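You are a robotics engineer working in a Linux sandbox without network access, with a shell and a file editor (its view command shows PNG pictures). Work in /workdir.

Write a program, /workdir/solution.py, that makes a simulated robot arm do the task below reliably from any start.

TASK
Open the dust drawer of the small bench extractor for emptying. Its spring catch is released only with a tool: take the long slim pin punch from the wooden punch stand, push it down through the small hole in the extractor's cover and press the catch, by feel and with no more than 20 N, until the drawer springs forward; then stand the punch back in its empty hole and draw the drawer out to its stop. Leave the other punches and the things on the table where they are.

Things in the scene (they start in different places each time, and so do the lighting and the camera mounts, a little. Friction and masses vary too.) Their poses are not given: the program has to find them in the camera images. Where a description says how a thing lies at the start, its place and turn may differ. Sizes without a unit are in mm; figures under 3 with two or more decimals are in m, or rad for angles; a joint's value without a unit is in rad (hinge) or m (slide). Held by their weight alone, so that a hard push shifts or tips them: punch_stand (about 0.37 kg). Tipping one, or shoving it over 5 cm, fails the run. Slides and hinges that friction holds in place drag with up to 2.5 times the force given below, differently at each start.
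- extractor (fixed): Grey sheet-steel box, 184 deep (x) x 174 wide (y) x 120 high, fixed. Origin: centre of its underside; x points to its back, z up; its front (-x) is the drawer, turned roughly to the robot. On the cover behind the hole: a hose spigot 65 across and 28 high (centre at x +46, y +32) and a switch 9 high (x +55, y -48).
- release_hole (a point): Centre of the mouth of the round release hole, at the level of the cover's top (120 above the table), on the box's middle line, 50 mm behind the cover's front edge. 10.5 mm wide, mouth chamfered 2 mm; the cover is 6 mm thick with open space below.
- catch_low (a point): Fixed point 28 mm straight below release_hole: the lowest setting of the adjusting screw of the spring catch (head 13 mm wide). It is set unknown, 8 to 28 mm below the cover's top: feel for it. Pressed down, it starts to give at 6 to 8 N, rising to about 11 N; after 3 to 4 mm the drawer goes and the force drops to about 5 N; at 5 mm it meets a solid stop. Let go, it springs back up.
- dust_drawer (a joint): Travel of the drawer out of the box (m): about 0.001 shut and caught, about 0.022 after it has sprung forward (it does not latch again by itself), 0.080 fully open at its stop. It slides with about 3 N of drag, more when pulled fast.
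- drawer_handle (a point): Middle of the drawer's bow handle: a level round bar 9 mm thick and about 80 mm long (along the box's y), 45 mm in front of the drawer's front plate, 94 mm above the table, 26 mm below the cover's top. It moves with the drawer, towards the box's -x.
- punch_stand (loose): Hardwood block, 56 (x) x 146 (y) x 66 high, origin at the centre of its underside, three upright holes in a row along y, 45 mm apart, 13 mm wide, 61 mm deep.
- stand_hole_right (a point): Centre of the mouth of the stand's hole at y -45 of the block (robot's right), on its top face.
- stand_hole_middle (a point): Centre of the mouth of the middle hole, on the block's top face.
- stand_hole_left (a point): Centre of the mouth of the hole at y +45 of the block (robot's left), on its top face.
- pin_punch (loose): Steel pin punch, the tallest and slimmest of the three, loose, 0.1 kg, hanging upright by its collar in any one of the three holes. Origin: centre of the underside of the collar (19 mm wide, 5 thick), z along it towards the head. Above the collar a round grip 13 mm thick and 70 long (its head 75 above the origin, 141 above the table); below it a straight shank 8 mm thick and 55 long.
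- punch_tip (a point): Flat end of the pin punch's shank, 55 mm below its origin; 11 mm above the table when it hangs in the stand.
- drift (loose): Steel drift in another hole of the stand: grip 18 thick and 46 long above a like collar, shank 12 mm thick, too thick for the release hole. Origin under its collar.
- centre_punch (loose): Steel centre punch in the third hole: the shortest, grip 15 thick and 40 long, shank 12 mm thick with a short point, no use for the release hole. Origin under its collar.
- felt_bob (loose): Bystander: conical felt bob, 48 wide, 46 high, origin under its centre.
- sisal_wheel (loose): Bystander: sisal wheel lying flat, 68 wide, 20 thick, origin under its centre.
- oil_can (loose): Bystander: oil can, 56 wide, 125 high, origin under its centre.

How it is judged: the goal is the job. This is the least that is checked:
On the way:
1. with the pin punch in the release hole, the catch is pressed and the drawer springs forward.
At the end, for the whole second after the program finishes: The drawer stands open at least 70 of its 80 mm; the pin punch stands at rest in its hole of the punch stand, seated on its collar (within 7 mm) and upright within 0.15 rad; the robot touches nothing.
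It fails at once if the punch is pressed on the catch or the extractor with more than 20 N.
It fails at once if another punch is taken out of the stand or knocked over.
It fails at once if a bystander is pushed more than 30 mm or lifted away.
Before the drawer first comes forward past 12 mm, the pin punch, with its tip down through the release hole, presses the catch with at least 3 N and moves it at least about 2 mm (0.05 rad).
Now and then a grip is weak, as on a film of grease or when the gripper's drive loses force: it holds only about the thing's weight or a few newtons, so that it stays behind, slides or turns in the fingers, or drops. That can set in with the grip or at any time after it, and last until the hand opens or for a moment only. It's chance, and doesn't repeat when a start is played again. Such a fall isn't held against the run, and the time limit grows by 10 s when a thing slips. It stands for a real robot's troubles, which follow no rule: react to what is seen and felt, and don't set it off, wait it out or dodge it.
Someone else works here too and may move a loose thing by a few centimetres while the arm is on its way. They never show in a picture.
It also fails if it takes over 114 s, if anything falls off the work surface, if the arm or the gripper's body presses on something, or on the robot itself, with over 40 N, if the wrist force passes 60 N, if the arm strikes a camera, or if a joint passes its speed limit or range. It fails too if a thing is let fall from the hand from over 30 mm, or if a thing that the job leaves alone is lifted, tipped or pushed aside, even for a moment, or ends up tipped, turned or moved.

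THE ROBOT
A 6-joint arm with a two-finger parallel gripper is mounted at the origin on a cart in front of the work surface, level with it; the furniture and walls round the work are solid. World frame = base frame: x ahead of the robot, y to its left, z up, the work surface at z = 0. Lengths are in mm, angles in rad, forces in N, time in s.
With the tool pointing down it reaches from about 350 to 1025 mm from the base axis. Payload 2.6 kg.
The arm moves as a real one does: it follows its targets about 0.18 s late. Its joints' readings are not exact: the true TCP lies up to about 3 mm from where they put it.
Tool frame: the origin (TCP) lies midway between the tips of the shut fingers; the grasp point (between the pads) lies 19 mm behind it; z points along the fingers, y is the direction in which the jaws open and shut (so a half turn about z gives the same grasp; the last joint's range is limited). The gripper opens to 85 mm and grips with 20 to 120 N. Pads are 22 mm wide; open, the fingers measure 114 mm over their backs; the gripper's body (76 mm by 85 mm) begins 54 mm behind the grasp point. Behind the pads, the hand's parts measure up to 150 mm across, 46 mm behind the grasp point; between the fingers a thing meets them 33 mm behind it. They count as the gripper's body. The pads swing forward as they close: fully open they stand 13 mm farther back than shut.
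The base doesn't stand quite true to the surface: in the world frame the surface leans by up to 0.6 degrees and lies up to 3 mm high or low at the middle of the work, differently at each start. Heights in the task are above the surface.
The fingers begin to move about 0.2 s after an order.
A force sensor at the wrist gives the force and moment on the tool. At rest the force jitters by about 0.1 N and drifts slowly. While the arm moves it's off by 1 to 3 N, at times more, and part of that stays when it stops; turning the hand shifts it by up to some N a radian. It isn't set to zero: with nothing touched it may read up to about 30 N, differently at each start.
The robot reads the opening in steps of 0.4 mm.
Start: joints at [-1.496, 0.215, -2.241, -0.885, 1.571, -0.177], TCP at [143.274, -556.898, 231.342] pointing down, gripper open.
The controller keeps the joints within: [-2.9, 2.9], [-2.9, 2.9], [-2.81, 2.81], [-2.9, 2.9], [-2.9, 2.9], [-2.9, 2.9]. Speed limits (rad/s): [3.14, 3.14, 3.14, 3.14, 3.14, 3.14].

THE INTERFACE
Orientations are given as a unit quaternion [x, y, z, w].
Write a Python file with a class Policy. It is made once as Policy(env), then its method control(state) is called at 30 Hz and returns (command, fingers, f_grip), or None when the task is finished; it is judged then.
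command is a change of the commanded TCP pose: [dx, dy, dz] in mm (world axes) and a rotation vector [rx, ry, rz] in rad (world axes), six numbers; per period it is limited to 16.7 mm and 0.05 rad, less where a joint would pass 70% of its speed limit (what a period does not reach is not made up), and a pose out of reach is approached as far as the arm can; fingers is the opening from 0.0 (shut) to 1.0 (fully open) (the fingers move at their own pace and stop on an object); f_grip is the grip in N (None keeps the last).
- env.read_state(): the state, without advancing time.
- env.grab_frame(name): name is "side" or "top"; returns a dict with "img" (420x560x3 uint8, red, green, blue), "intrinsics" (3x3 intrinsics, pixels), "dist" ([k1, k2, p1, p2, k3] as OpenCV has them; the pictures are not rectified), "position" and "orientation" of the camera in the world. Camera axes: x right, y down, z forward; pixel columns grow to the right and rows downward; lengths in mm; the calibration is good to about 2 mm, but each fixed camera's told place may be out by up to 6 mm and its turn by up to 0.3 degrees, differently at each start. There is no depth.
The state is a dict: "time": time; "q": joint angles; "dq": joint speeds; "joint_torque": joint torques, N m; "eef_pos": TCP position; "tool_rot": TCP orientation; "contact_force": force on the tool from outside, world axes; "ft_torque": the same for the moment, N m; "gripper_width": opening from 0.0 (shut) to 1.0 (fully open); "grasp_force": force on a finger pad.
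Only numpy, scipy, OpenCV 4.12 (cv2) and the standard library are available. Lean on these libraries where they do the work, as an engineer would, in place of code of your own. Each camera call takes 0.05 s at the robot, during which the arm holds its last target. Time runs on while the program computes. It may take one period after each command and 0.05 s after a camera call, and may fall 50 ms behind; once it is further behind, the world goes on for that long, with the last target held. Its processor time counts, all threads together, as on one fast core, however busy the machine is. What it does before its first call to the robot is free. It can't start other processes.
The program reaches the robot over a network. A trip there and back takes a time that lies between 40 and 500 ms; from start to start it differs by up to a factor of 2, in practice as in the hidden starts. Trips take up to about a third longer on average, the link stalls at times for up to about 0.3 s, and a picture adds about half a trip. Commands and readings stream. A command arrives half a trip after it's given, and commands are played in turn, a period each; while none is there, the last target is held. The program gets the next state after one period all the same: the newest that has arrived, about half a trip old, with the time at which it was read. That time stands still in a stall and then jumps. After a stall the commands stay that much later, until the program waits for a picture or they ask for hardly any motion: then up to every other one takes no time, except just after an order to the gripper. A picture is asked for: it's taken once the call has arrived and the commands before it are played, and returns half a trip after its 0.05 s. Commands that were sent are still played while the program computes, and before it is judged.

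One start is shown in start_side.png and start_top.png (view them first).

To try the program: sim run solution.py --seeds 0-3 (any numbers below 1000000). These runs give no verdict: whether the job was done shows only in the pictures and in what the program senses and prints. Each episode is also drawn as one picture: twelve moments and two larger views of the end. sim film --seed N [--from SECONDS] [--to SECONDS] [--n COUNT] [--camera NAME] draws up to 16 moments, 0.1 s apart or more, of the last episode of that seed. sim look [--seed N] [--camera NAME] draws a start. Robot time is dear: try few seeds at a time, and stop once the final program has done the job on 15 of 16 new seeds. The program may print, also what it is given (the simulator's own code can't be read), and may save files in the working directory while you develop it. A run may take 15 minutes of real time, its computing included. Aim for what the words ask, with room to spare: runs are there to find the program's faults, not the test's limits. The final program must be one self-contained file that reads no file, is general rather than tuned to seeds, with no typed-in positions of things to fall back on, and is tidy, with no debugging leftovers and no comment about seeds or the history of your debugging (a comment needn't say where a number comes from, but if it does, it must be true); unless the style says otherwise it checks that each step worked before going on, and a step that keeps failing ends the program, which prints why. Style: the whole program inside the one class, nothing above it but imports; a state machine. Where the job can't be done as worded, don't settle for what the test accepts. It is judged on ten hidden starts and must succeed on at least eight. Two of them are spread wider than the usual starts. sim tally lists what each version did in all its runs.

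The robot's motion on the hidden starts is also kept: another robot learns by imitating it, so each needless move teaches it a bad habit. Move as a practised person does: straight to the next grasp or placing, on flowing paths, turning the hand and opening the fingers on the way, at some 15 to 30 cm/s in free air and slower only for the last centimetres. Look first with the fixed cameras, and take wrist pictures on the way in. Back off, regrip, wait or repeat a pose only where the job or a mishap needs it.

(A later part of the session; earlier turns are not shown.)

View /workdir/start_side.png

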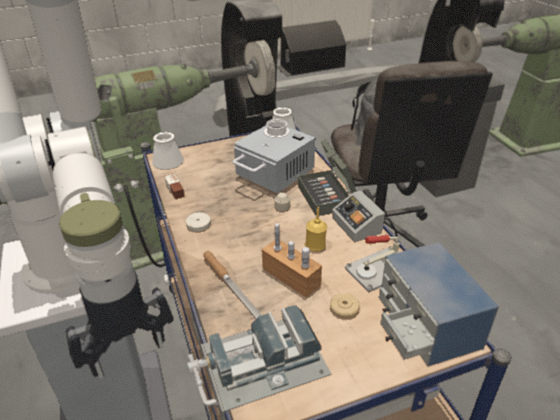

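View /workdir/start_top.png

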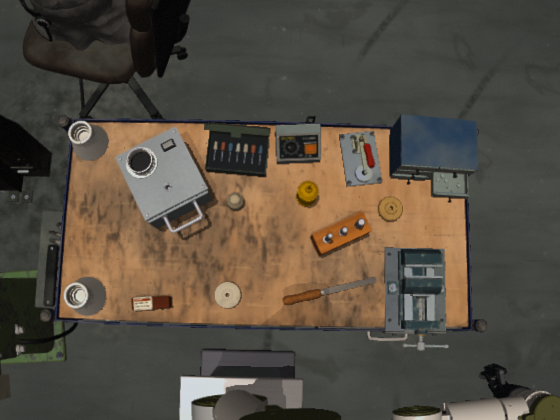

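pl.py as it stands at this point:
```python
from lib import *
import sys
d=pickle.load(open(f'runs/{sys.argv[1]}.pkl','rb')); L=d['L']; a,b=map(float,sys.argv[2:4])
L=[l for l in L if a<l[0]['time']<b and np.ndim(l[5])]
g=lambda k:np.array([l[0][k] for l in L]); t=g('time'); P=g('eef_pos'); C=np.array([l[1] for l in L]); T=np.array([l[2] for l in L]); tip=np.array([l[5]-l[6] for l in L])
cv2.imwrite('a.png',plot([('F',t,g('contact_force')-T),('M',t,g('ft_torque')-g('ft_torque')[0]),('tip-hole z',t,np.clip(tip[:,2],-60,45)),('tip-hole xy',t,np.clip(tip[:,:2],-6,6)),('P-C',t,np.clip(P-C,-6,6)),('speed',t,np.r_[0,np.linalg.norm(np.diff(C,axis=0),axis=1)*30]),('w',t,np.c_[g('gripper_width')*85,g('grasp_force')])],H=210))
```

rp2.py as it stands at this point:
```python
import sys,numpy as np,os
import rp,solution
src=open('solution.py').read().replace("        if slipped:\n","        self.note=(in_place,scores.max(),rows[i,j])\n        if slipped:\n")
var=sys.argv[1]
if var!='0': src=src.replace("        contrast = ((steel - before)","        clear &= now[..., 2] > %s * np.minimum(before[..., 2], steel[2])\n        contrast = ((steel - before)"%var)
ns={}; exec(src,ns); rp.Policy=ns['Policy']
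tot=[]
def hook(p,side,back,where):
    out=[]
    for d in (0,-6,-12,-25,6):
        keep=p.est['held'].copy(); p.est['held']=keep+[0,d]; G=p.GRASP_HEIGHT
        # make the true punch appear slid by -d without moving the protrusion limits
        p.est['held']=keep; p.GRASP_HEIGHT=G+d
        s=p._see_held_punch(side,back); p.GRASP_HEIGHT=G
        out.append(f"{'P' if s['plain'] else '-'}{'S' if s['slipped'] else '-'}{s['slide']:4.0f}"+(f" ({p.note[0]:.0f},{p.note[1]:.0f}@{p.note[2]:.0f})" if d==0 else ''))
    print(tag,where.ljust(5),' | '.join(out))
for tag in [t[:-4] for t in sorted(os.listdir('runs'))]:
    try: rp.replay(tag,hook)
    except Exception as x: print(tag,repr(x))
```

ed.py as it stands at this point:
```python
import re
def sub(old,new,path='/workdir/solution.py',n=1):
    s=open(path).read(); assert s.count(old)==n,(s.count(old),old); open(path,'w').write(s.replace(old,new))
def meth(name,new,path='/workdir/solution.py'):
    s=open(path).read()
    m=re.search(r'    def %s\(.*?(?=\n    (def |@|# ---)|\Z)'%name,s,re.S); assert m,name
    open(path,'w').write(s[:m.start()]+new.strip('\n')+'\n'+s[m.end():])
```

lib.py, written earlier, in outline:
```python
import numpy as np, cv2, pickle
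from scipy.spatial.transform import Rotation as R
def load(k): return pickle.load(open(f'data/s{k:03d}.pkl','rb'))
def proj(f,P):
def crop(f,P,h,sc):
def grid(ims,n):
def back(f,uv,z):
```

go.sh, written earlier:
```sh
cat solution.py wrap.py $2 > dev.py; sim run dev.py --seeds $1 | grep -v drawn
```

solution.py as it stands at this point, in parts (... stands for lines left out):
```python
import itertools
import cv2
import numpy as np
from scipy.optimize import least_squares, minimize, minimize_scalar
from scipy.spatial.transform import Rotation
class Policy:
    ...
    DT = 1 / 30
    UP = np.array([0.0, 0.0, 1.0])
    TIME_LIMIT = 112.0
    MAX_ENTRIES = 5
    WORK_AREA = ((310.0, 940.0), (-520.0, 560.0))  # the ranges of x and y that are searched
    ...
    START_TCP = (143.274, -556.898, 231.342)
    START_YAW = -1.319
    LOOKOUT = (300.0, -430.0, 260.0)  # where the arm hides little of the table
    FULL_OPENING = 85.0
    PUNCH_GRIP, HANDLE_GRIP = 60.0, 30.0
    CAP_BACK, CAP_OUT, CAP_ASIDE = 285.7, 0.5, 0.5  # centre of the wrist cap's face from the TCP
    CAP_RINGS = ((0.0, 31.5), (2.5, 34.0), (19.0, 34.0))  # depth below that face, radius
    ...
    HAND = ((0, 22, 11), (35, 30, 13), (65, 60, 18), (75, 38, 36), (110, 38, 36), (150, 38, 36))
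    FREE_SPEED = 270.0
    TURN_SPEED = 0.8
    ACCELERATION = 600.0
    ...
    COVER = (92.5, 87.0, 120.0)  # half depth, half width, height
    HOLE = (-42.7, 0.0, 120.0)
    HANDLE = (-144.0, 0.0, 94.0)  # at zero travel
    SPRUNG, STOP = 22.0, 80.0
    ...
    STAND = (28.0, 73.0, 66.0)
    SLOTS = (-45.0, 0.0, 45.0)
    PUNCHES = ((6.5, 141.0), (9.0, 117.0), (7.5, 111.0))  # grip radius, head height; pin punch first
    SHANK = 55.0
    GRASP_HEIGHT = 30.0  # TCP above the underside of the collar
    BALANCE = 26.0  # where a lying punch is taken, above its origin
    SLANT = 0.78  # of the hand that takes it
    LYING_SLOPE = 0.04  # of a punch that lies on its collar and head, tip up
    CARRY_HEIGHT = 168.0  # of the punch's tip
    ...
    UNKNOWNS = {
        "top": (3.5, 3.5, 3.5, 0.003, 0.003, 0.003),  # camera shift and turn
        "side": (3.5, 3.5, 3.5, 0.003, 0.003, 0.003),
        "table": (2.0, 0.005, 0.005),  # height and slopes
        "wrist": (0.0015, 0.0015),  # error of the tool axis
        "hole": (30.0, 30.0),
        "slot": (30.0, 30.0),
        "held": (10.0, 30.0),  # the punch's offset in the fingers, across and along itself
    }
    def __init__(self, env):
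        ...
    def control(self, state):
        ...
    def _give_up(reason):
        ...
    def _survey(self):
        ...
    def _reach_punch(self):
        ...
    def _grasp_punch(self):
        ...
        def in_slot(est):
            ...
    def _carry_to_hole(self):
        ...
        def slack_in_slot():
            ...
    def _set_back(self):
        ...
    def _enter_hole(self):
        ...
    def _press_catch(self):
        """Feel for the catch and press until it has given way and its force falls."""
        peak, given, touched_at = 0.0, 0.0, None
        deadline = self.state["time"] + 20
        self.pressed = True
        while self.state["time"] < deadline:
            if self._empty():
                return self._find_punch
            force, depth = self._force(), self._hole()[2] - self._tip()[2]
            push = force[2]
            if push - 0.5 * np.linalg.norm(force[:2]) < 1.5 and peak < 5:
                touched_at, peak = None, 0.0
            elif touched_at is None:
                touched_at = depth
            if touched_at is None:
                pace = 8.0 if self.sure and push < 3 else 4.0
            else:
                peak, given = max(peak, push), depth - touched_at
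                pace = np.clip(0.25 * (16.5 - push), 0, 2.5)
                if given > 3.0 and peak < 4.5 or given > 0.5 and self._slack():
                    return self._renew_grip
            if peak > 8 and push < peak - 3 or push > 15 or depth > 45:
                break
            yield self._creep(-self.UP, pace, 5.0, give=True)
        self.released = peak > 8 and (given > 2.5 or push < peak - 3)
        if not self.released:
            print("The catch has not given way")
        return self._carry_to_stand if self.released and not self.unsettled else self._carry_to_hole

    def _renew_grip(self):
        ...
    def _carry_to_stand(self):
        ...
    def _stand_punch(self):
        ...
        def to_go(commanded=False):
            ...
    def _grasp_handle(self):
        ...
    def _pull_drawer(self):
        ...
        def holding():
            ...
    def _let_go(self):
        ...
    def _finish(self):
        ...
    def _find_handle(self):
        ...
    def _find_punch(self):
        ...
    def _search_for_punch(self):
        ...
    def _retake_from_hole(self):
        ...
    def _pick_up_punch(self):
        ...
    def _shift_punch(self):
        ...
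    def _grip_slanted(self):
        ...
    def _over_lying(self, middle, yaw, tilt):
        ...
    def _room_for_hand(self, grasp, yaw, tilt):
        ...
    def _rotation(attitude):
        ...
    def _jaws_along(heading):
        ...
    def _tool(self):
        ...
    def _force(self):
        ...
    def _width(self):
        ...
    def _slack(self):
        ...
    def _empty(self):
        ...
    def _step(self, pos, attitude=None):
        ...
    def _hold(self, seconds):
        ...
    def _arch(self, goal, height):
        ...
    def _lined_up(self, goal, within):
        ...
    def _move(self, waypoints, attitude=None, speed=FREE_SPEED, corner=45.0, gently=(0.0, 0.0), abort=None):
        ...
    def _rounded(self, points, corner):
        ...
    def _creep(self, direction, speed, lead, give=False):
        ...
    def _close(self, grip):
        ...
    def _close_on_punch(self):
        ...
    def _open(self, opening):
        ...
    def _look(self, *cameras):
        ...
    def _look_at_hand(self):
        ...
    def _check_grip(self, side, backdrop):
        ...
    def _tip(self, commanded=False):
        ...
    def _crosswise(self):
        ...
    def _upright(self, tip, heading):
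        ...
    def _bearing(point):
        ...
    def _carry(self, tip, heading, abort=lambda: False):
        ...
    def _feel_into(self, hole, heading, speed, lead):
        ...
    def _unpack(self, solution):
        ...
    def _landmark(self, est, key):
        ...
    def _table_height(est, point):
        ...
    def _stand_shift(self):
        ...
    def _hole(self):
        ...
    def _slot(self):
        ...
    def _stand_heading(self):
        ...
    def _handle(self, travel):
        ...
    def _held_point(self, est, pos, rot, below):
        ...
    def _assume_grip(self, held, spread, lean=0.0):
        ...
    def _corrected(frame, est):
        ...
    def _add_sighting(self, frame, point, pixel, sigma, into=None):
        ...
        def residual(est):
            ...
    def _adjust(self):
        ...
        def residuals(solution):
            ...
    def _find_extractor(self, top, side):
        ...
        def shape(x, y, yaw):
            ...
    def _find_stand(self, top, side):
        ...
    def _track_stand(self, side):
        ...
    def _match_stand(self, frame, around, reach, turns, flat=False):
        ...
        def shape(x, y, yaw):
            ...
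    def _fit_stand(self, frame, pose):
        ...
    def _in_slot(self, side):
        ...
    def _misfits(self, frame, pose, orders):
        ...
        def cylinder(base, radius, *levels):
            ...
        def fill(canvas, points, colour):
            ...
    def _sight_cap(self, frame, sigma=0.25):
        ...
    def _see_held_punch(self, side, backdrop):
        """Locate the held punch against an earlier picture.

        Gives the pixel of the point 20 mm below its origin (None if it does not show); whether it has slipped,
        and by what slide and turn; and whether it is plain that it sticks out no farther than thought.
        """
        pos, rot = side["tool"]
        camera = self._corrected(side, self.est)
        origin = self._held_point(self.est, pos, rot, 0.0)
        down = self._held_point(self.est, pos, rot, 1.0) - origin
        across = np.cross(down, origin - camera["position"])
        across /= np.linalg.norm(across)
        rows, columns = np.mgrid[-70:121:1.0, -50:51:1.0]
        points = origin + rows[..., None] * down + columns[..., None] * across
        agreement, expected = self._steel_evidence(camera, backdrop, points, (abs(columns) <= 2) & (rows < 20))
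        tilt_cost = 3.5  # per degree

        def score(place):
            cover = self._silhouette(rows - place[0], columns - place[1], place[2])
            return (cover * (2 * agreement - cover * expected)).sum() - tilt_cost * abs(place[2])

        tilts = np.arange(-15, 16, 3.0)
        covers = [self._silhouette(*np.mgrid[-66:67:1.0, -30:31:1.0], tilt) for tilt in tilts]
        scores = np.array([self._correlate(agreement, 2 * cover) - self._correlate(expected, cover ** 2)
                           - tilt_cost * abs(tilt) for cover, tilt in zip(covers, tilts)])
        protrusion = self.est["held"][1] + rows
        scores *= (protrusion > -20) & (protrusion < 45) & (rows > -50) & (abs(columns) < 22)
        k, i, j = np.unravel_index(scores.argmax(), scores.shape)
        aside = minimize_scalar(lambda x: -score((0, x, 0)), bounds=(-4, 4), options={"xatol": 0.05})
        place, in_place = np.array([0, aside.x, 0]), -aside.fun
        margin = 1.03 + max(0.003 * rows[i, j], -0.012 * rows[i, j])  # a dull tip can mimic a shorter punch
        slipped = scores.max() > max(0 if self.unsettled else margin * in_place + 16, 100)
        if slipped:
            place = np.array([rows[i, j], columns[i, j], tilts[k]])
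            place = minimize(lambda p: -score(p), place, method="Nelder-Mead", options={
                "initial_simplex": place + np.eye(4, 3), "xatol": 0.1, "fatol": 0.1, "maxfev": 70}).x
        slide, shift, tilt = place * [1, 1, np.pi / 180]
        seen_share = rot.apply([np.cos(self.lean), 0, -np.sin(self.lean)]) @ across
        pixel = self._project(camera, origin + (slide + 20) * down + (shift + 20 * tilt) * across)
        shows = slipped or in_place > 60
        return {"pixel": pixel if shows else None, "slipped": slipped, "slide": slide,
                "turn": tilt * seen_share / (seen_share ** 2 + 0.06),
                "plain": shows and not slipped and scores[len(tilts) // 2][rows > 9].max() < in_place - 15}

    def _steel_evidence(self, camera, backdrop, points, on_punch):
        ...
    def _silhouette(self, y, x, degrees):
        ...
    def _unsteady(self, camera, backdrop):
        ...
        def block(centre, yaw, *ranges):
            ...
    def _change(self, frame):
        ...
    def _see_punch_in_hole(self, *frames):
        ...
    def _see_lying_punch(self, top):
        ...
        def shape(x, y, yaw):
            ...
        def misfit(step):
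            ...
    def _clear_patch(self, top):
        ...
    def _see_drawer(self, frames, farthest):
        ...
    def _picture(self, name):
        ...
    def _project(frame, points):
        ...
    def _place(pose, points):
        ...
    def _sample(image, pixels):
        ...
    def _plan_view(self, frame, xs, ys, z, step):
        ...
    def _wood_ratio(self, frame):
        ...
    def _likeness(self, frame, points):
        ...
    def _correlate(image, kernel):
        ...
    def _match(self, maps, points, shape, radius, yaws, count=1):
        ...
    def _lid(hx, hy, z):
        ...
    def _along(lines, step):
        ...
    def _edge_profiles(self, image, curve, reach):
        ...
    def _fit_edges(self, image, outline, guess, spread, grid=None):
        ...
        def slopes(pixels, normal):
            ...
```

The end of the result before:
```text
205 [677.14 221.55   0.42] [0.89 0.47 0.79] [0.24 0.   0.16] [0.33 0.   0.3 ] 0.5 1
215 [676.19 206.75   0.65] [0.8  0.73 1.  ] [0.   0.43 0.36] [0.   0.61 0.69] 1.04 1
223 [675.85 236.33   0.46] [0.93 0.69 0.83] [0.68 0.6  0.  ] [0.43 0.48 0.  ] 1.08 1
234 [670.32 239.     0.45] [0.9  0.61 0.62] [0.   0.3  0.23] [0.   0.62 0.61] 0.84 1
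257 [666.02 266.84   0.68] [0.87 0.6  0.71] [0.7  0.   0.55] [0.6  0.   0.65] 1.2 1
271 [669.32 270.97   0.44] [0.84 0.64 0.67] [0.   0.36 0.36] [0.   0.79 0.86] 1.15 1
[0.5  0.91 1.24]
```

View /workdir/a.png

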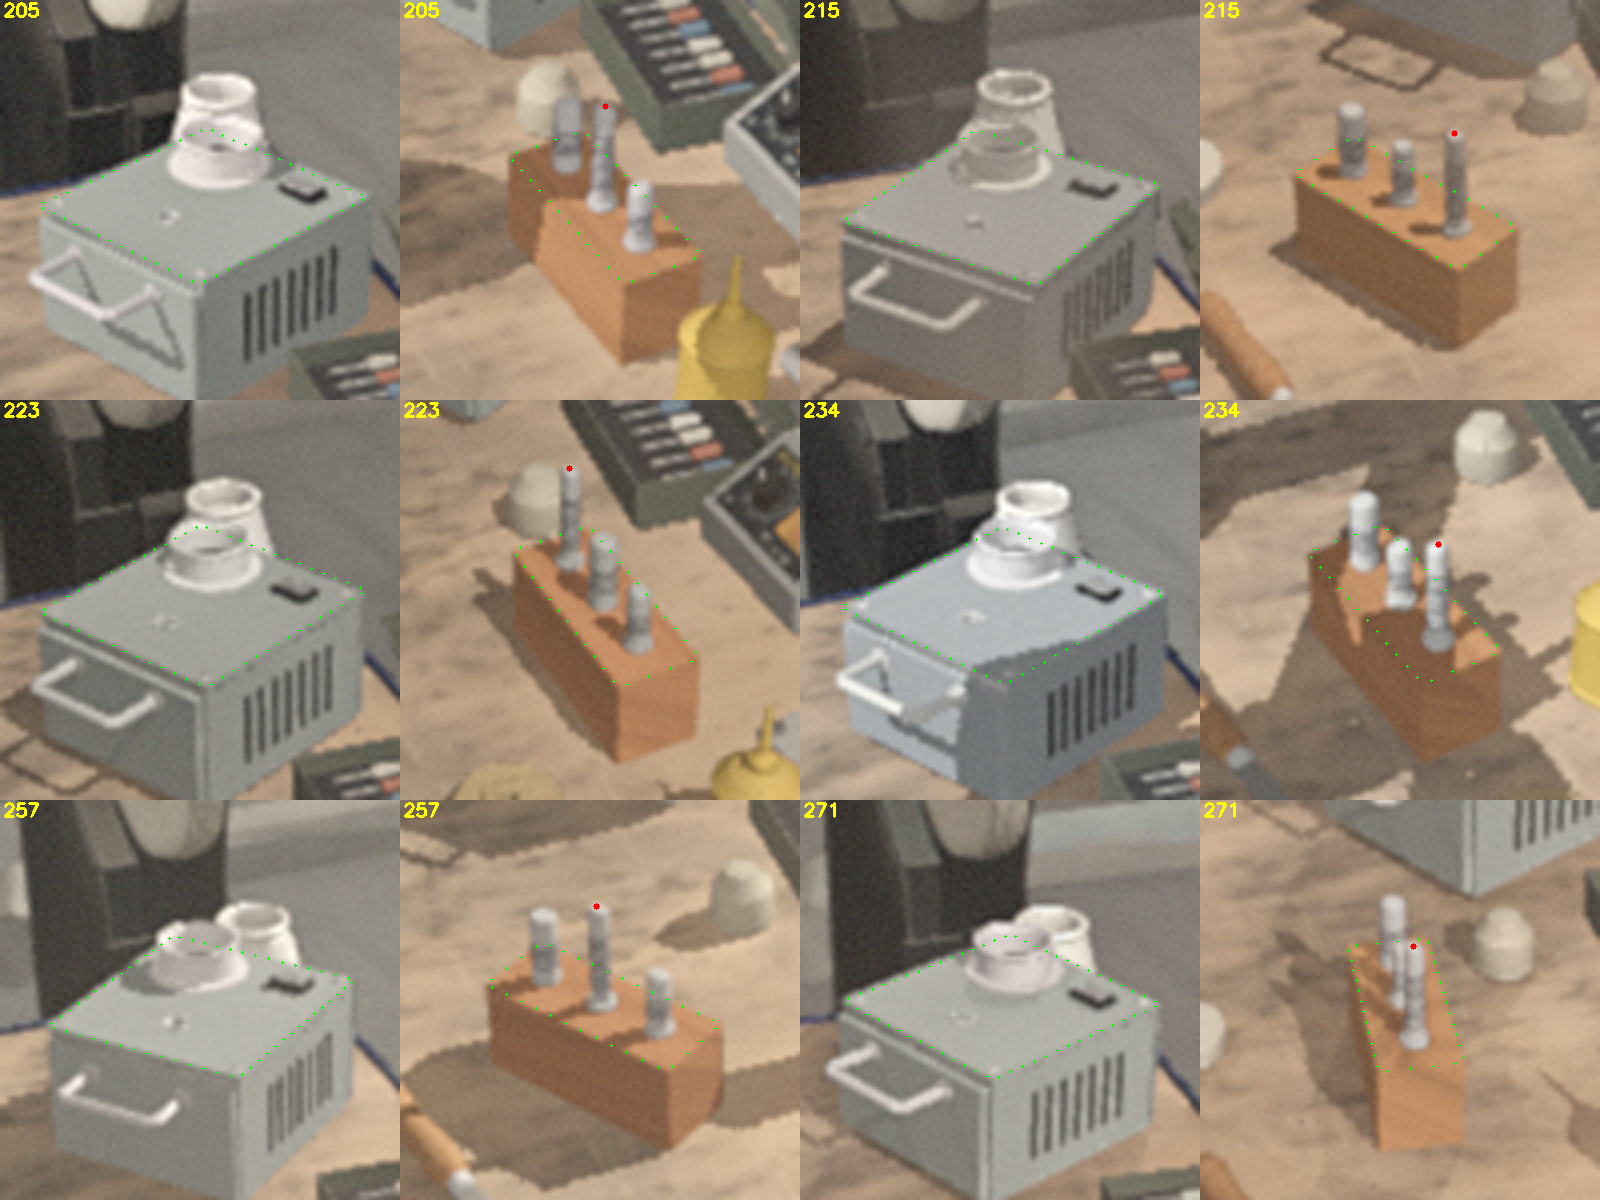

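```bash
cd /workdir && awk 'length>120' solution.py; sh go.sh 100; sh go.sh 205; sh go.sh 234
```

```text
seed 100: ran (41.23 s, 0.17 s of it while the program computed)
  peaks (forces smoothed over 0.04 s; joint_speed as a share of its limit): {'wrist_N': 15.21, 'joint_speed': 0.26}
  printed:
    0.6 _reach_punch
       stand shift [0. 0. 0.] 0.0
    5.1 _grasp_punch
    6.7 _carry_to_hole
       held True [0.0, 478.14, 475.82, 0.0, -2.0, 0.0]
       rel change [-0.96  0.16 -0.03] [-1.   1.1] 0.0
    11.0 _enter_hole
    14.4 _press_catch
    17.8 _carry_to_stand
       stand shift [0. 0. 0.] 0.0
       held False [1.0, 0.0, 110.26, 28.0, -21.0, -6.0]
       held False [0.0, 96.25, 96.83, 10.0, 0.0, 0.0]
       rel change [-0.36  0.05 -0.01] [-1.6  1.3] 0.0
       drawer 20.0 88.1 felt 22.0
    22.7 _stand_punch
    32.1 _grasp_handle
    35.3 _pull_drawer
    38.3 _let_go
    39.5 _finish
    Done: the punch is back in its slot and the drawer is out at its stop
       res 1.5 10
       peak 16.6 {'_enter_hole': 1.6, '_press_catch': 13.5, '_stand_punch': 13.0, '_pull_drawer': 16.6}
       tag 3296_532
1 run
seed 205: ran (43.91 s, 0.16 s of it while the program computed)
  peaks (forces smoothed over 0.04 s; joint_speed as a share of its limit): {'wrist_N': 17.74, 'joint_speed': 0.19}
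  printed:
    0.9 _reach_punch
       stand shift [0. 0. 0.] 0.0
    5.4 _grasp_punch
    7.1 _carry_to_hole
       held True [0.0, 487.69, 486.61, 1.0, 0.0, 0.0]
       rel change [ 0.24 -0.06  0.02] [-0.1  0.3] 0.0
    12.1 _enter_hole
    16.0 _press_catch
    19.3 _carry_to_stand
       stand shift [0. 0. 0.] 0.0
       held False [0.0, 564.66, 569.71, 35.0, -2.0, 0.0]
       rel change [-0.52  0.04 -0.03] [-0.4  0.6] 0.0
       drawer 21.0 85.4 felt 22.0
    23.8 _stand_punch
    34.1 _grasp_handle
    38.1 _pull_drawer
    40.8 _let_go
    42.1 _finish
    Done: the punch is back in its slot and the drawer is out at its stop
       res 1.8 11
       peak 20.0 {'_enter_hole': 1.7, '_press_catch': 13.2, '_stand_punch': 13.2, '_pull_drawer': 20.0}
       tag 3257_729
1 run
seed 234: ran (44.51 s, 0.16 s of it while the program computed)
  peaks (forces smoothed over 0.04 s; joint_speed as a share of its limit): {'wrist_N': 20.93, 'joint_speed': 0.22}
  printed:
    0.8 _reach_punch
       stand shift [0. 0. 0.] 0.0
    4.7 _grasp_punch
    6.4 _carry_to_hole
       held False [0.0, 411.77, 445.57, 32.0, 3.0, 3.0]
       rel change [ 0.59 -0.15  0.05] [0.1 0. ] 0.0
    11.6 _enter_hole
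    Landed on the rim of the hole
    20.6 _press_catch
    24.0 _carry_to_stand
       stand shift [0. 0. 0.] 0.0
       held True [0.0, 177.26, 177.33, 1.0, -2.0, 0.0]
       rel change [-0.86  0.07  0.13] [-0.6  1.4] 0.0
       drawer 20.0 107.9 felt 22.0
    28.6 _stand_punch
    34.2 _grasp_handle
    38.2 _pull_drawer
    41.4 _let_go
    42.7 _finish
    Done: the punch is back in its slot and the drawer is out at its stop
       res 1.7 11
       peak 20.9 {'_enter_hole': 11.5, '_press_catch': 8.9, '_stand_punch': 13.1, '_pull_drawer': 15.4}
       tag 3306_789
1 run
```

```bash
cd /workdir && python3 pl.py 3306_789 12 25.5; python3 - <<'EOF'
import pickle,numpy as np,os
for t in sorted(os.listdir('runs')):
    L=pickle.load(open('runs/'+t,'rb'))['L']
    idx=[i for i,l in enumerate(L) if l[3]=='_press_catch']
    if not idx: continue
    F=np.array([L[i][0]['contact_force']-L[i][2] for i in range(idx[0],min(idx[-1]+22,len(L)))]); n=len(idx)
    print(t,'start',F[0].round(1),'peak',F[:n,2].max().round(1),'end',F[n-1,2].round(1),'after',F[n:,2].max().round(1))
EOF
```

View /workdir/a.png

```text
3123_720.pkl start [0.  0.1 0.1] peak 13.2 end 10.5 after 9.8
3229_568.pkl start [2.7 0.3 0.3] peak 10.9 end 8.3 after 8.6
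3248_587.pkl start [-0.1 -0.2  0.2] peak 10.0 end 8.3 after 9.0
3251_547.pkl start [1.2 1.4 0.5] peak 9.6 end 7.7 after 9.2
3257_729.pkl start [1.7 0.  0.3] peak 12.8 end 10.5 after 9.7
3265_741.pkl start [0.2 0.1 0.2] peak 12.6 end 9.8 after 9.2
3291_568.pkl start [-0.   0.2 -0.1] peak 12.7 end 10.2 after 9.8
3296_532.pkl start [ 0.1  0.  -0. ] peak 13.3 end 10.5 after 8.9
3298_699.pkl start [-0.2  0.2  0. ] peak 12.5 end 9.8 after 9.7
3305_839.pkl start [0.3 0.3 0. ] peak 11.5 end 8.9 after 8.9
3306_789.pkl start [4.7 1.4 0.4] peak 8.7 end 5.8 after 9.5
3333_501.pkl start [ 0.1 -0.1  0.2] peak 10.5 end 8.6 after 8.7
3366_575.pkl start [0.1 0.6 0.5] peak 11.1 end 8.8 after 8.6
3404_681.pkl start [ 0.1 -0.1  0.4] peak 11.8 end 9.0 after 10.0
3471_606.pkl start [ 0.5 -0.1 -0.3] peak 12.0 end 9.2 after 8.6
3474_789.pkl start [-0.1  0.7  0.3] peak 13.7 end 11.4 after 9.6
3477_584.pkl start [-0.2  0.2  1.9] peak 1.9 end -0.5 after 13.7
3512_423.pkl start [2.6 2.6 0.1] peak 11.6 end 8.9 after 9.2
3518_668.pkl start [-0.4 -0.3  0.1] peak 12.5 end 9.6 after 9.3
3534_532.pkl start [-0.  -0.3 -0.4] peak 9.7 end -0.2 after 2.7
3613_613.pkl start [-0.2 -0.1  0.3] peak 11.4 end 9.2 after 8.0
3614_756.pkl start [0.2 0.2 0.2] peak 13.1 end 10.5 after 9.6
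3632_555.pkl start [0.1 0.  0.2] peak 10.0 end 8.2 after 9.4
3644_554.pkl start [0.3 0.1 0.1] peak 12.1 end 9.3 after 9.1
3648_621.pkl start [0.1 0.1 0.1] peak 10.4 end 8.5 after 8.4
```

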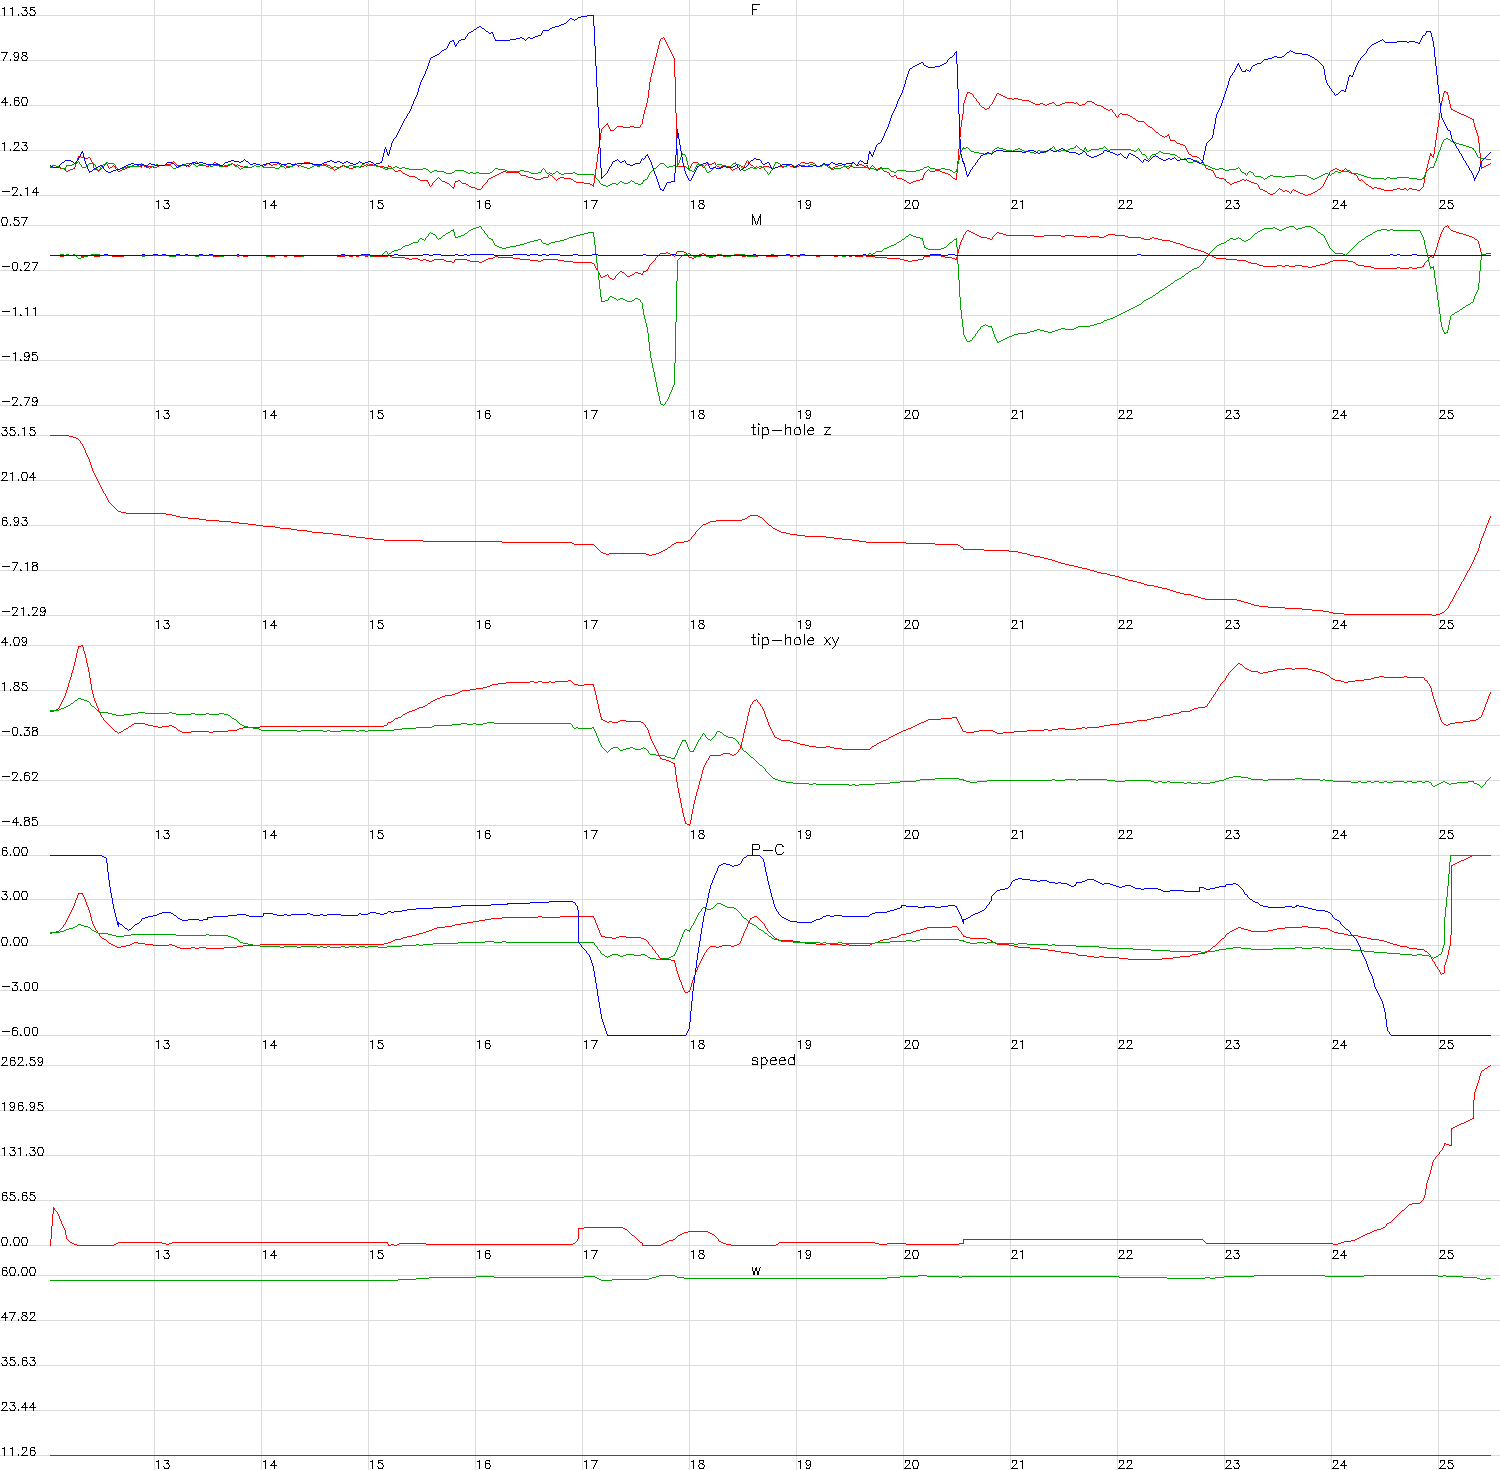

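```bash
cd /workdir && python3 rp2.py 0 > o0.txt; cat > e.py <<'EOF'
from ed import *
sub("""            if peak > 8 and push < peak - 3 or push > 15 or depth > 45:
                break
""","""            fallen = peak > 7.5 and push < 0.75 * peak
            if fallen or push > 15 or depth > 45:
                break
""")
sub("        self.released = peak > 8 and (given > 2.5 or push < peak - 3)\n","        self.released = fallen or peak > 8 and given > 2.5\n")
sub("        peak, given, touched_at = 0.0, 0.0, None\n","        peak, given, touched_at, fallen = 0.0, 0.0, None, False\n")
sub("""        scores *= (protrusion > -20) & (protrusion < 45) & (rows > -50) & (abs(columns) < 22)
""","""        off_pads = abs(columns - np.tan(np.radians(tilts))[:, None, None] * (protrusion + self.GRASP_HEIGHT + 19))
        scores *= (protrusion > -20) & (protrusion < 45) & (rows > -50) & (abs(columns) < 22) & (off_pads < 11)
""")
EOF
python3 e.py; python3 rp2.py 0 > o1.txt; diff o0.txt o1.txt; awk 'length>120' solution.py; md5sum solution.py; sim run solution.py --seeds 104-107
```

```text
18c18
< 3298_699 stand --   0 (0,0@13) | --   0 | --   0 | --   0 | --   0
---
> 3298_699 stand --   0 (0,0@-9) | --   0 | --   0 | --   0 | --   0
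40c40
< 3613_613 stand --   0 (48,94@20) | --   0 | --   0 | --   0 | -S  14
---
> 3613_613 stand --   0 (48,83@19) | --   0 | --   0 | --   0 | --   0
6d760065a27d63a8934bce39b9c0e67a  solution.py
seed 104: ran (39.54 s, 0.17 s of it while the program computed)
  peaks (forces smoothed over 0.04 s; joint_speed as a share of its limit): {'wrist_N': 19.37, 'joint_speed': 0.27}
  printed:
    Done: the punch is back in its slot and the drawer is out at its stop
seed 105: ran (40.83 s, 0.23 s of it while the program computed)
  peaks (forces smoothed over 0.04 s; joint_speed as a share of its limit): {'wrist_N': 16.64, 'joint_speed': 0.19}
  printed:
    Done: the punch is back in its slot and the drawer is out at its stop
seed 106: ran (42.41 s, 0.19 s of it while the program computed)
  peaks (forces smoothed over 0.04 s; joint_speed as a share of its limit): {'wrist_N': 15.89, 'joint_speed': 0.2}
  printed:
    Done: the punch is back in its slot and the drawer is out at its stop
seed 107: ran (36.93 s, 0.15 s of it while the program computed)
  peaks (forces smoothed over 0.04 s; joint_speed as a share of its limit): {'wrist_N': 16.91, 'joint_speed': 0.26}
  printed:
    Done: the punch is back in its slot and the drawer is out at its stop
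seed 104 drawn, picture: /workdir/pics/film_69_104.png
seed 105 drawn, picture: /workdir/pics/film_69_105.png
seed 106 drawn, picture: /workdir/pics/film_69_106.png
seed 107 drawn, picture: /workdir/pics/film_69_107.png
4 run
```

```bash
cd /workdir && sim run solution.py --seeds 108-111
```

View /workdir/pics/film_69_104.png

```text
seed 108: ran (38.72 s, 0.22 s of it while the program computed)
  peaks (forces smoothed over 0.04 s; joint_speed as a share of its limit): {'wrist_N': 17.13, 'joint_speed': 0.22}
  printed:
    Done: the punch is back in its slot and the drawer is out at its stop
seed 109: ran (41.62 s, 0.23 s of it while the program computed)
  peaks (forces smoothed over 0.04 s; joint_speed as a share of its limit): {'wrist_N': 16.21, 'joint_speed': 0.3}
  printed:
    Done: the punch is back in its slot and the drawer is out at its stop
seed 110: ran (37.15 s, 0.17 s of it while the program computed)
  peaks (forces smoothed over 0.04 s; joint_speed as a share of its limit): {'wrist_N': 16.15, 'joint_speed': 0.27}
  printed:
    Done: the punch is back in its slot and the drawer is out at its stop
seed 111: ran (36.89 s, 0.23 s of it while the program computed)
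  peaks (forces smoothed over 0.04 s; joint_speed as a share of its limit): {'wrist_N': 24.29, 'joint_speed': 0.21}
  printed:
    The grip has gone slack
    Done: the punch is back in its slot and the drawer is out at its stop
seed 108 drawn, picture: /workdir/pics/film_73_108.png
seed 109 drawn, picture: /workdir/pics/film_73_109.png
seed 110 drawn, picture: /workdir/pics/film_73_110.png
seed 111 drawn, picture: /workdir/pics/film_73_111.png
4 run
```

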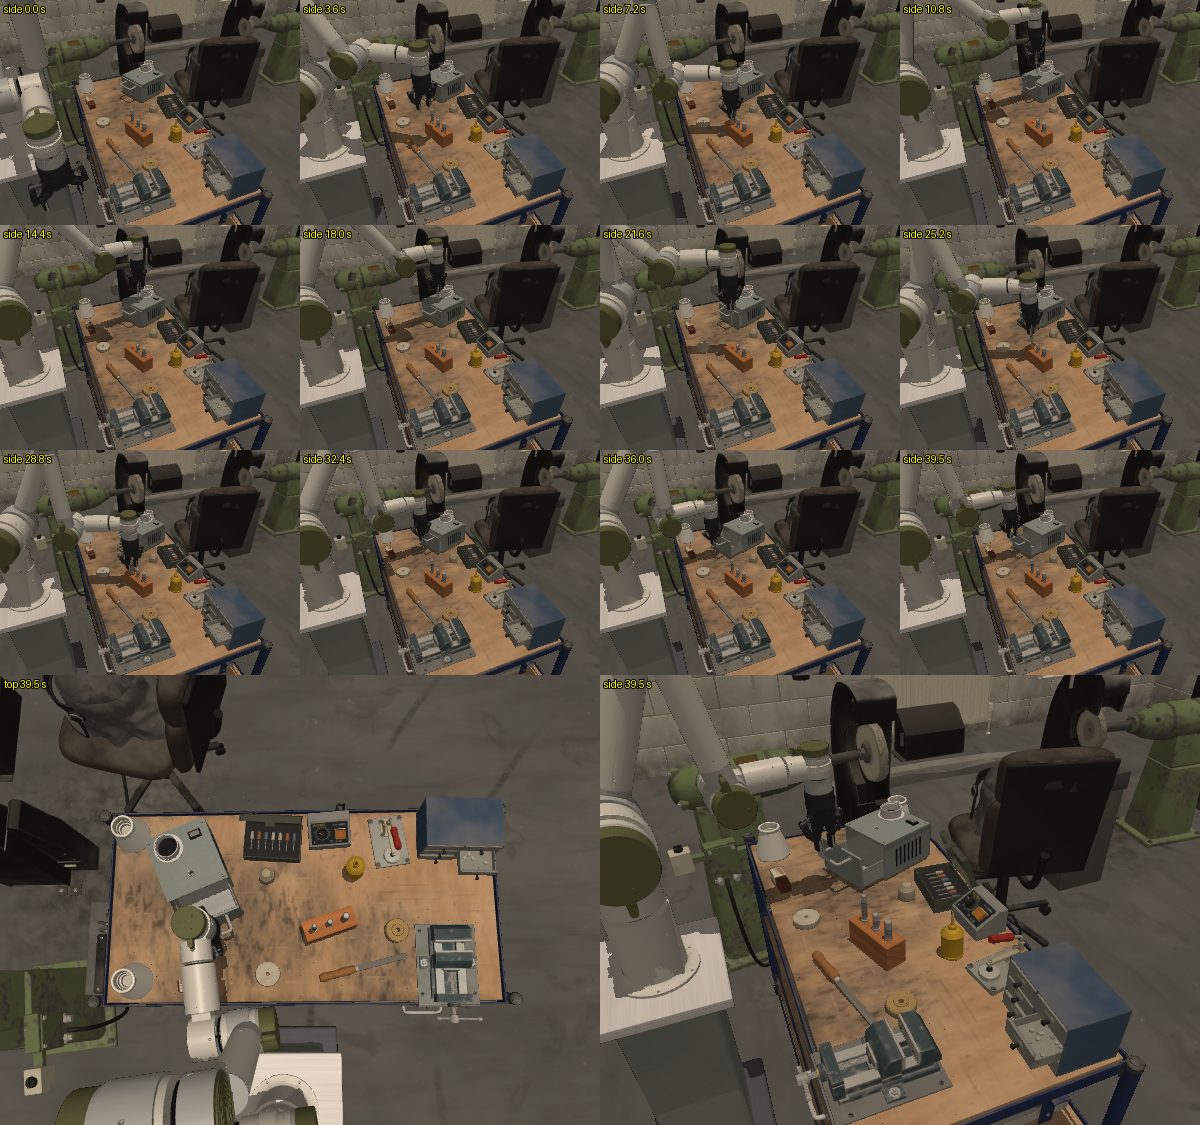

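```bash
cd /workdir && sim run solution.py --seeds 112-115
```

```text
seed 112: ran (36.06 s, 0.17 s of it while the program computed)
  peaks (forces smoothed over 0.04 s; joint_speed as a share of its limit): {'wrist_N': 17.09, 'joint_speed': 0.21}
  printed:
    Done: the punch is back in its slot and the drawer is out at its stop
seed 113: ran (37.82 s, 0.2 s of it while the program computed)
  peaks (forces smoothed over 0.04 s; joint_speed as a share of its limit): {'wrist_N': 22.2, 'joint_speed': 0.24}
  printed:
    Done: the punch is back in its slot and the drawer is out at its stop
seed 114: ran (37.93 s, 0.18 s of it while the program computed)
  peaks (forces smoothed over 0.04 s; joint_speed as a share of its limit): {'wrist_N': 17.32, 'joint_speed': 0.21}
  printed:
    Done: the punch is back in its slot and the drawer is out at its stop
seed 115: ran (37.63 s, 0.17 s of it while the program computed)
  peaks (forces smoothed over 0.04 s; joint_speed as a share of its limit): {'wrist_N': 16.08, 'joint_speed': 0.3}
  printed:
    Done: the punch is back in its slot and the drawer is out at its stop
seed 112 drawn, picture: /workdir/pics/film_77_112.png
seed 113 drawn, picture: /workdir/pics/film_77_113.png
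seed 114 drawn, picture: /workdir/pics/film_77_114.png
seed 115 drawn, picture: /workdir/pics/film_77_115.png
4 run
```

```bash
cd /workdir && sim run solution.py --seeds 116-119; sim tally | tail -4; md5sum solution.py; python3 - <<'EOF'
import cv2,glob,numpy as np
from lib import grid
t=[]
for s in range(104,120):
    p=sorted(glob.glob(f'pics/film_*_{s}.png'))[-1]; im=cv2.imread(p)[740:1010,740:1010]; im=cv2.resize(im,None,fx=1.6,fy=1.6,interpolation=cv2.INTER_CUBIC); cv2.putText(im,str(s),(3,18),0,.7,(0,255,255),2); t.append(im)
cv2.imwrite('a.png',grid(t,4))
EOF
```

View /workdir/a.png

```text
seed 116: ran (37.09 s, 0.22 s of it while the program computed)
  peaks (forces smoothed over 0.04 s; joint_speed as a share of its limit): {'wrist_N': 21.02, 'joint_speed': 0.28}
  printed:
    Done: the punch is back in its slot and the drawer is out at its stop
seed 117: ran (37.6 s, 0.18 s of it while the program computed)
  peaks (forces smoothed over 0.04 s; joint_speed as a share of its limit): {'wrist_N': 16.31, 'joint_speed': 0.27}
  printed:
    Done: the punch is back in its slot and the drawer is out at its stop
seed 118: ran (44.89 s, 0.22 s of it while the program computed)
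  peaks (forces smoothed over 0.04 s; joint_speed as a share of its limit): {'wrist_N': 19.28, 'joint_speed': 0.23}
  printed:
    Done: the punch is back in its slot and the drawer is out at its stop
seed 119: ran (36.44 s, 0.21 s of it while the program computed)
  peaks (forces smoothed over 0.04 s; joint_speed as a share of its limit): {'wrist_N': 17.83, 'joint_speed': 0.24}
  printed:
    Done: the punch is back in its slot and the drawer is out at its stop
seed 116 drawn, picture: /workdir/pics/film_81_116.png
seed 117 drawn, picture: /workdir/pics/film_81_117.png
seed 118 drawn, picture: /workdir/pics/film_81_118.png
seed 119 drawn, picture: /workdir/pics/film_81_119.png
4 run
version 19, dev.py: 3 runs, on seeds 15,21-22; peak wrist force 22 N, highest fall 0 mm, largest shift of a thing to be left alone 1 mm
version 20, solution.py: 4 runs, on seeds 100-103; peak wrist force 20 N, highest fall 0 mm, largest shift of a thing to be left alone 1 mm
version 21, dev.py: 3 runs, on seeds 100,205,234; peak wrist force 21 N, highest fall 0 mm, largest shift of a thing to be left alone 1 mm
version 22, solution.py as it stands: 16 runs, on seeds 104-119; peak wrist force 24 N, highest fall 0 mm, largest shift of a thing to be left alone 1 mm
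6d760065a27d63a8934bce39b9c0e67a  solution.py
```

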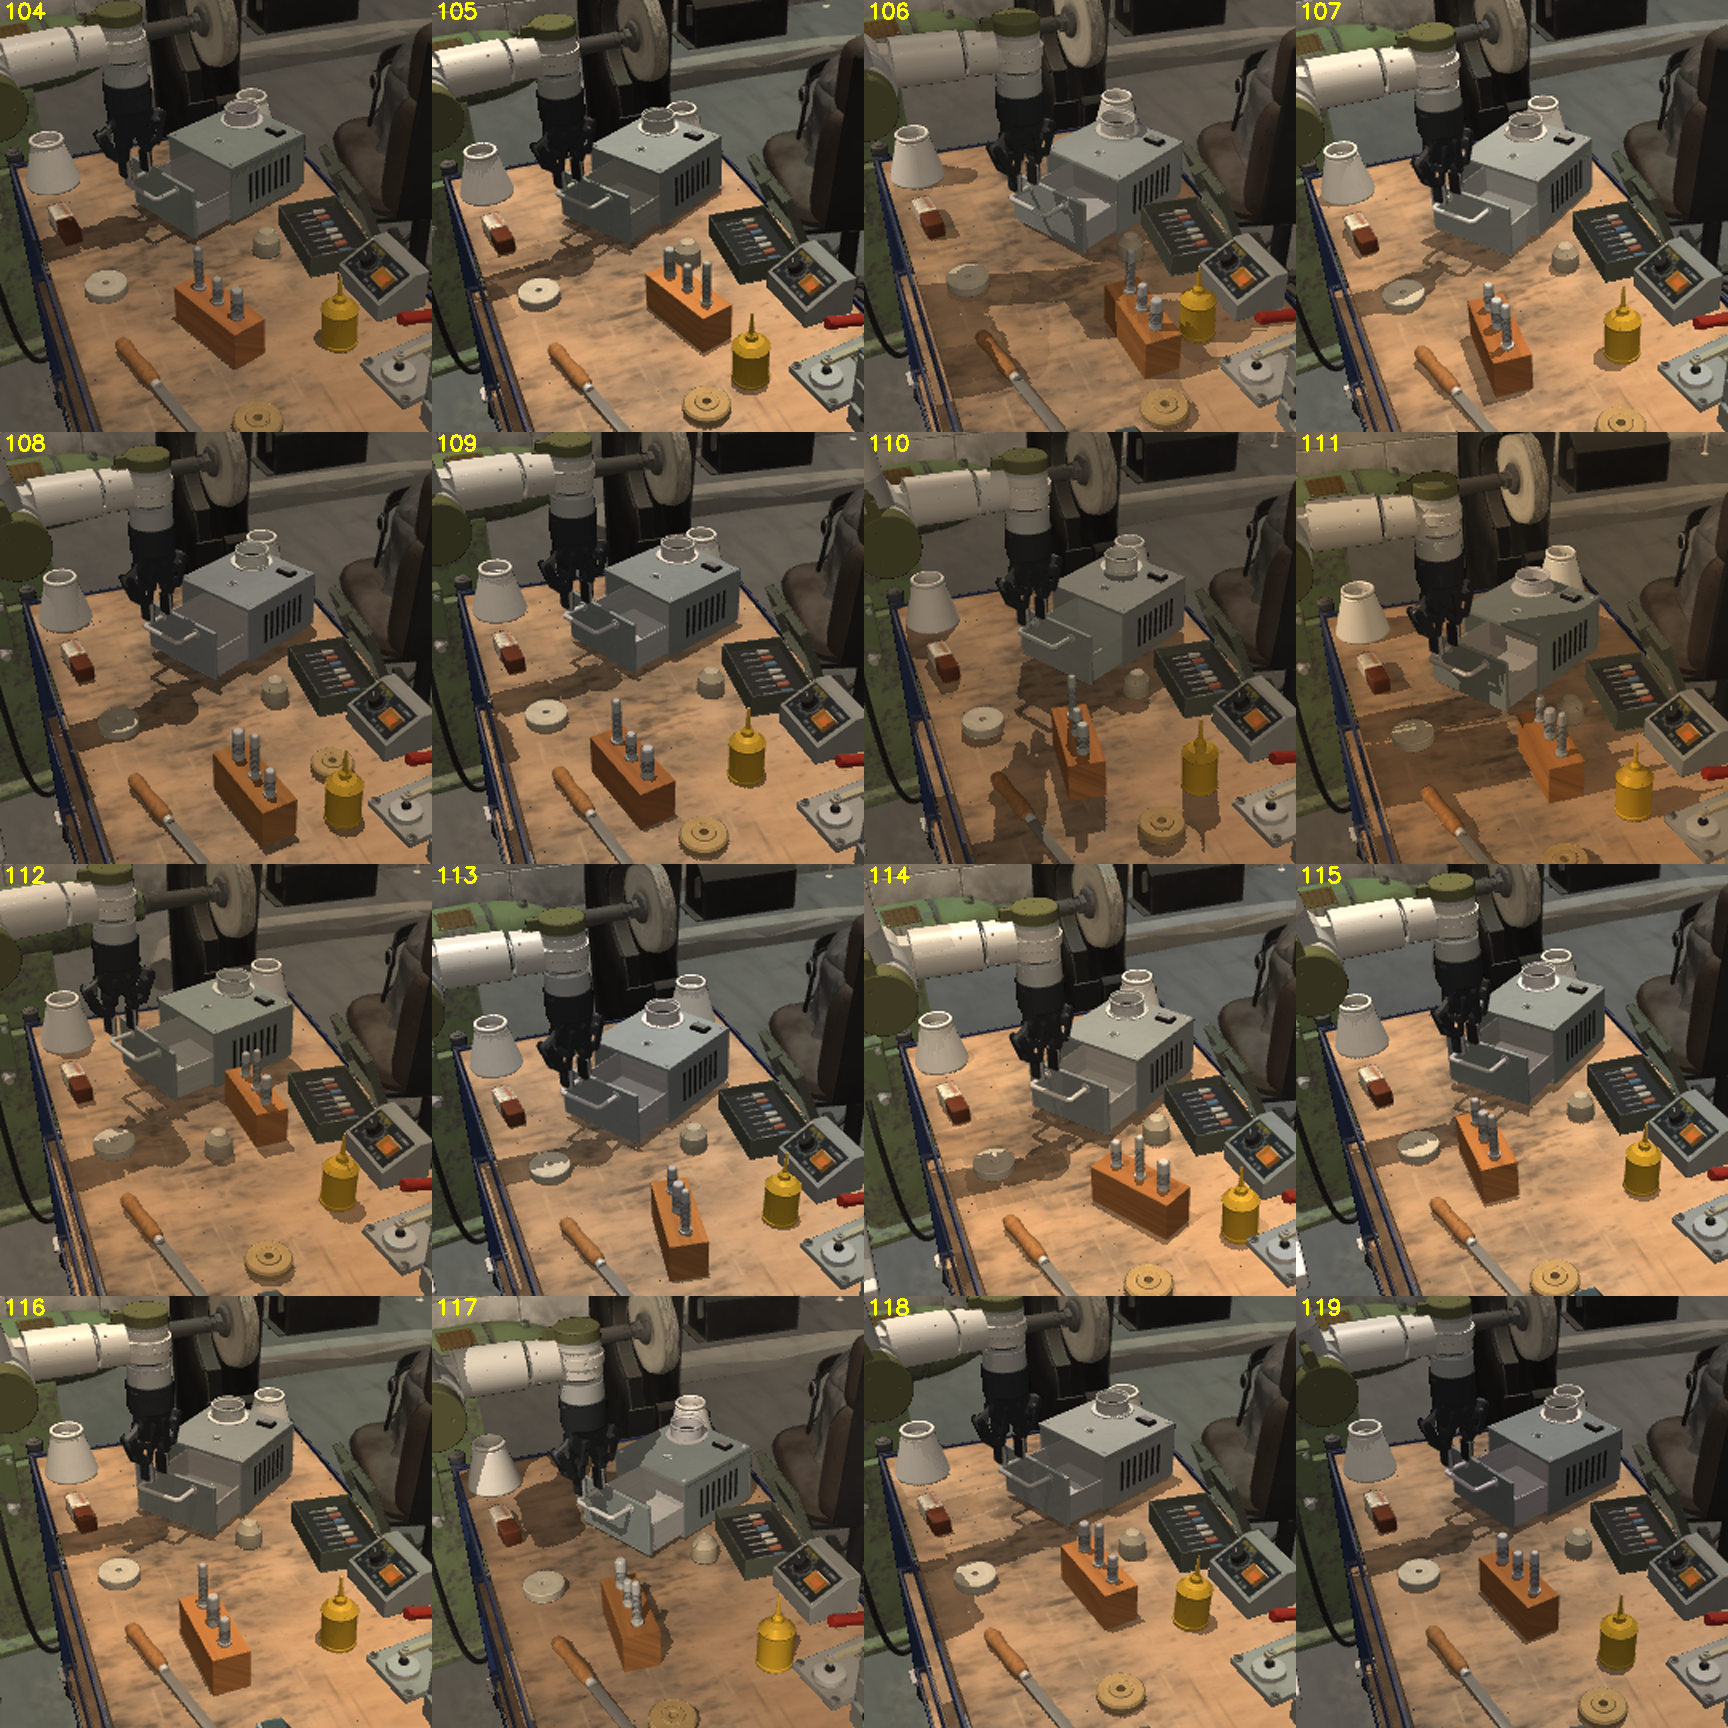

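```bash
cd /workdir && python3 - <<'EOF'
import ast,re
s=open('solution.py').read(); t=ast.parse(s)
print([type(n).__name__ for n in t.body], len(s.splitlines()), max(map(len,s.splitlines())))
names={n.name for n in t.body[-1].body if isinstance(n,ast.FunctionDef)}|set(re.findall(r'\b[A-Z][A-Z_]{2,}\b',s))
print('used once:',[n for n in names if len(re.findall(r'\b'+n+r'\b',s))<2])
EOF
grep -n "#" solution.py | grep -v -- "-----"; sim tally | head -3
```

```text
['Import', 'Import', 'Import', 'ImportFrom', 'ImportFrom', 'ClassDef'] 1281 120
used once: ['INTER_LINEAR', '__init__', 'INTER_AREA', 'MORPH_OPEN', 'BORDER_CONSTANT', 'control', 'BORDER_REPLICATE']
23:    WORK_AREA = ((310.0, 940.0), (-520.0, 560.0))  # the ranges of x and y that are searched
25:    # Robot
28:    LOOKOUT = (300.0, -430.0, 260.0)  # where the arm hides little of the table
31:    CAP_BACK, CAP_OUT, CAP_ASIDE = 285.7, 0.5, 0.5  # centre of the wrist cap's face from the TCP
32:    CAP_RINGS = ((0.0, 31.5), (2.5, 34.0), (19.0, 34.0))  # depth below that face, radius
33:    # Sections of the nearly shut hand: depth behind the TCP, half width, half thickness
39:    # Extractor, in its own frame
40:    COVER = (92.5, 87.0, 120.0)  # half depth, half width, height
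42:    HANDLE = (-144.0, 0.0, 94.0)  # at zero travel
45:    # Stand and punches
48:    PUNCHES = ((6.5, 141.0), (9.0, 117.0), (7.5, 111.0))  # grip radius, head height; pin punch first
50:    GRASP_HEIGHT = 30.0  # TCP above the underside of the collar
51:    BALANCE = 26.0  # where a lying punch is taken, above its origin
52:    SLANT = 0.78  # of the hand that takes it
53:    LYING_SLOPE = 0.04  # of a punch that lies on its collar and head, tip up
54:    CARRY_HEIGHT = 168.0  # of the punch's tip
56:    # The adjustment's unknowns, with their prior spreads
58:        "top": (3.5, 3.5, 3.5, 0.003, 0.003, 0.003),  # camera shift and turn
60:        "table": (2.0, 0.005, 0.005),  # height and slopes
61:        "wrist": (0.0015, 0.0015),  # error of the tool axis
64:        "held": (10.0, 30.0),  # the punch's offset in the fingers, across and along itself
78:        # Pictures kept as backdrops, and what the first ones show
81:        self.stand_first = self.stand_now = None  # the stand's pose as the side camera has it
89:        # The punch in the fingers
90:        self.lean = 0.0  # its angle to the fingers
91:        self.play = 1.0  # how far it may lie to the side of where it is thought to
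92:        self.sure = False  # whether it is known how far it sticks out
93:        self.unsettled = False  # whether it may have moved since it was last located
94:        self.stray = self.pick_tilt = self.jaw_sign = None  # for retaking it when it is lost
423:        self.jaw_sign = 1 if outward > np.cos(2.4) else -1  # the half turn that the last joint can reach
670:            # The hand leans away from the robot, where the wrist has room.
685:            # Joint friction swings the loaded tool towards the base as it starts to rise.
830:        near = self._along(lid[1:3], 4.0) - [0, 1.0, 0]  # from the side, the cover looks this much wider
843:        if finer[1] > quality - 0.25:  # the top face gives the better fit unless a shadow lies on it
981:        tilt_cost = 3.5  # per degree
997:        margin = 1.03 + max(0.003 * rows[i, j], -0.012 * rows[i, j])  # a dull tip can mimic a shorter punch
1084:        # On wood, steel shows as a rise in blue over red that a shadow does not give.
versions 1-10: 35 runs
version 11, dev.py: 2 runs, on seeds 6-7; peak wrist force 6 N, highest fall 104 mm, largest shift of a thing to be left alone 5 mm
version 12, dev.py: 2 runs, on seeds 6-7; peak wrist force 30 N, highest fall 91 mm, largest shift of a thing to be left alone 1 mm
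```

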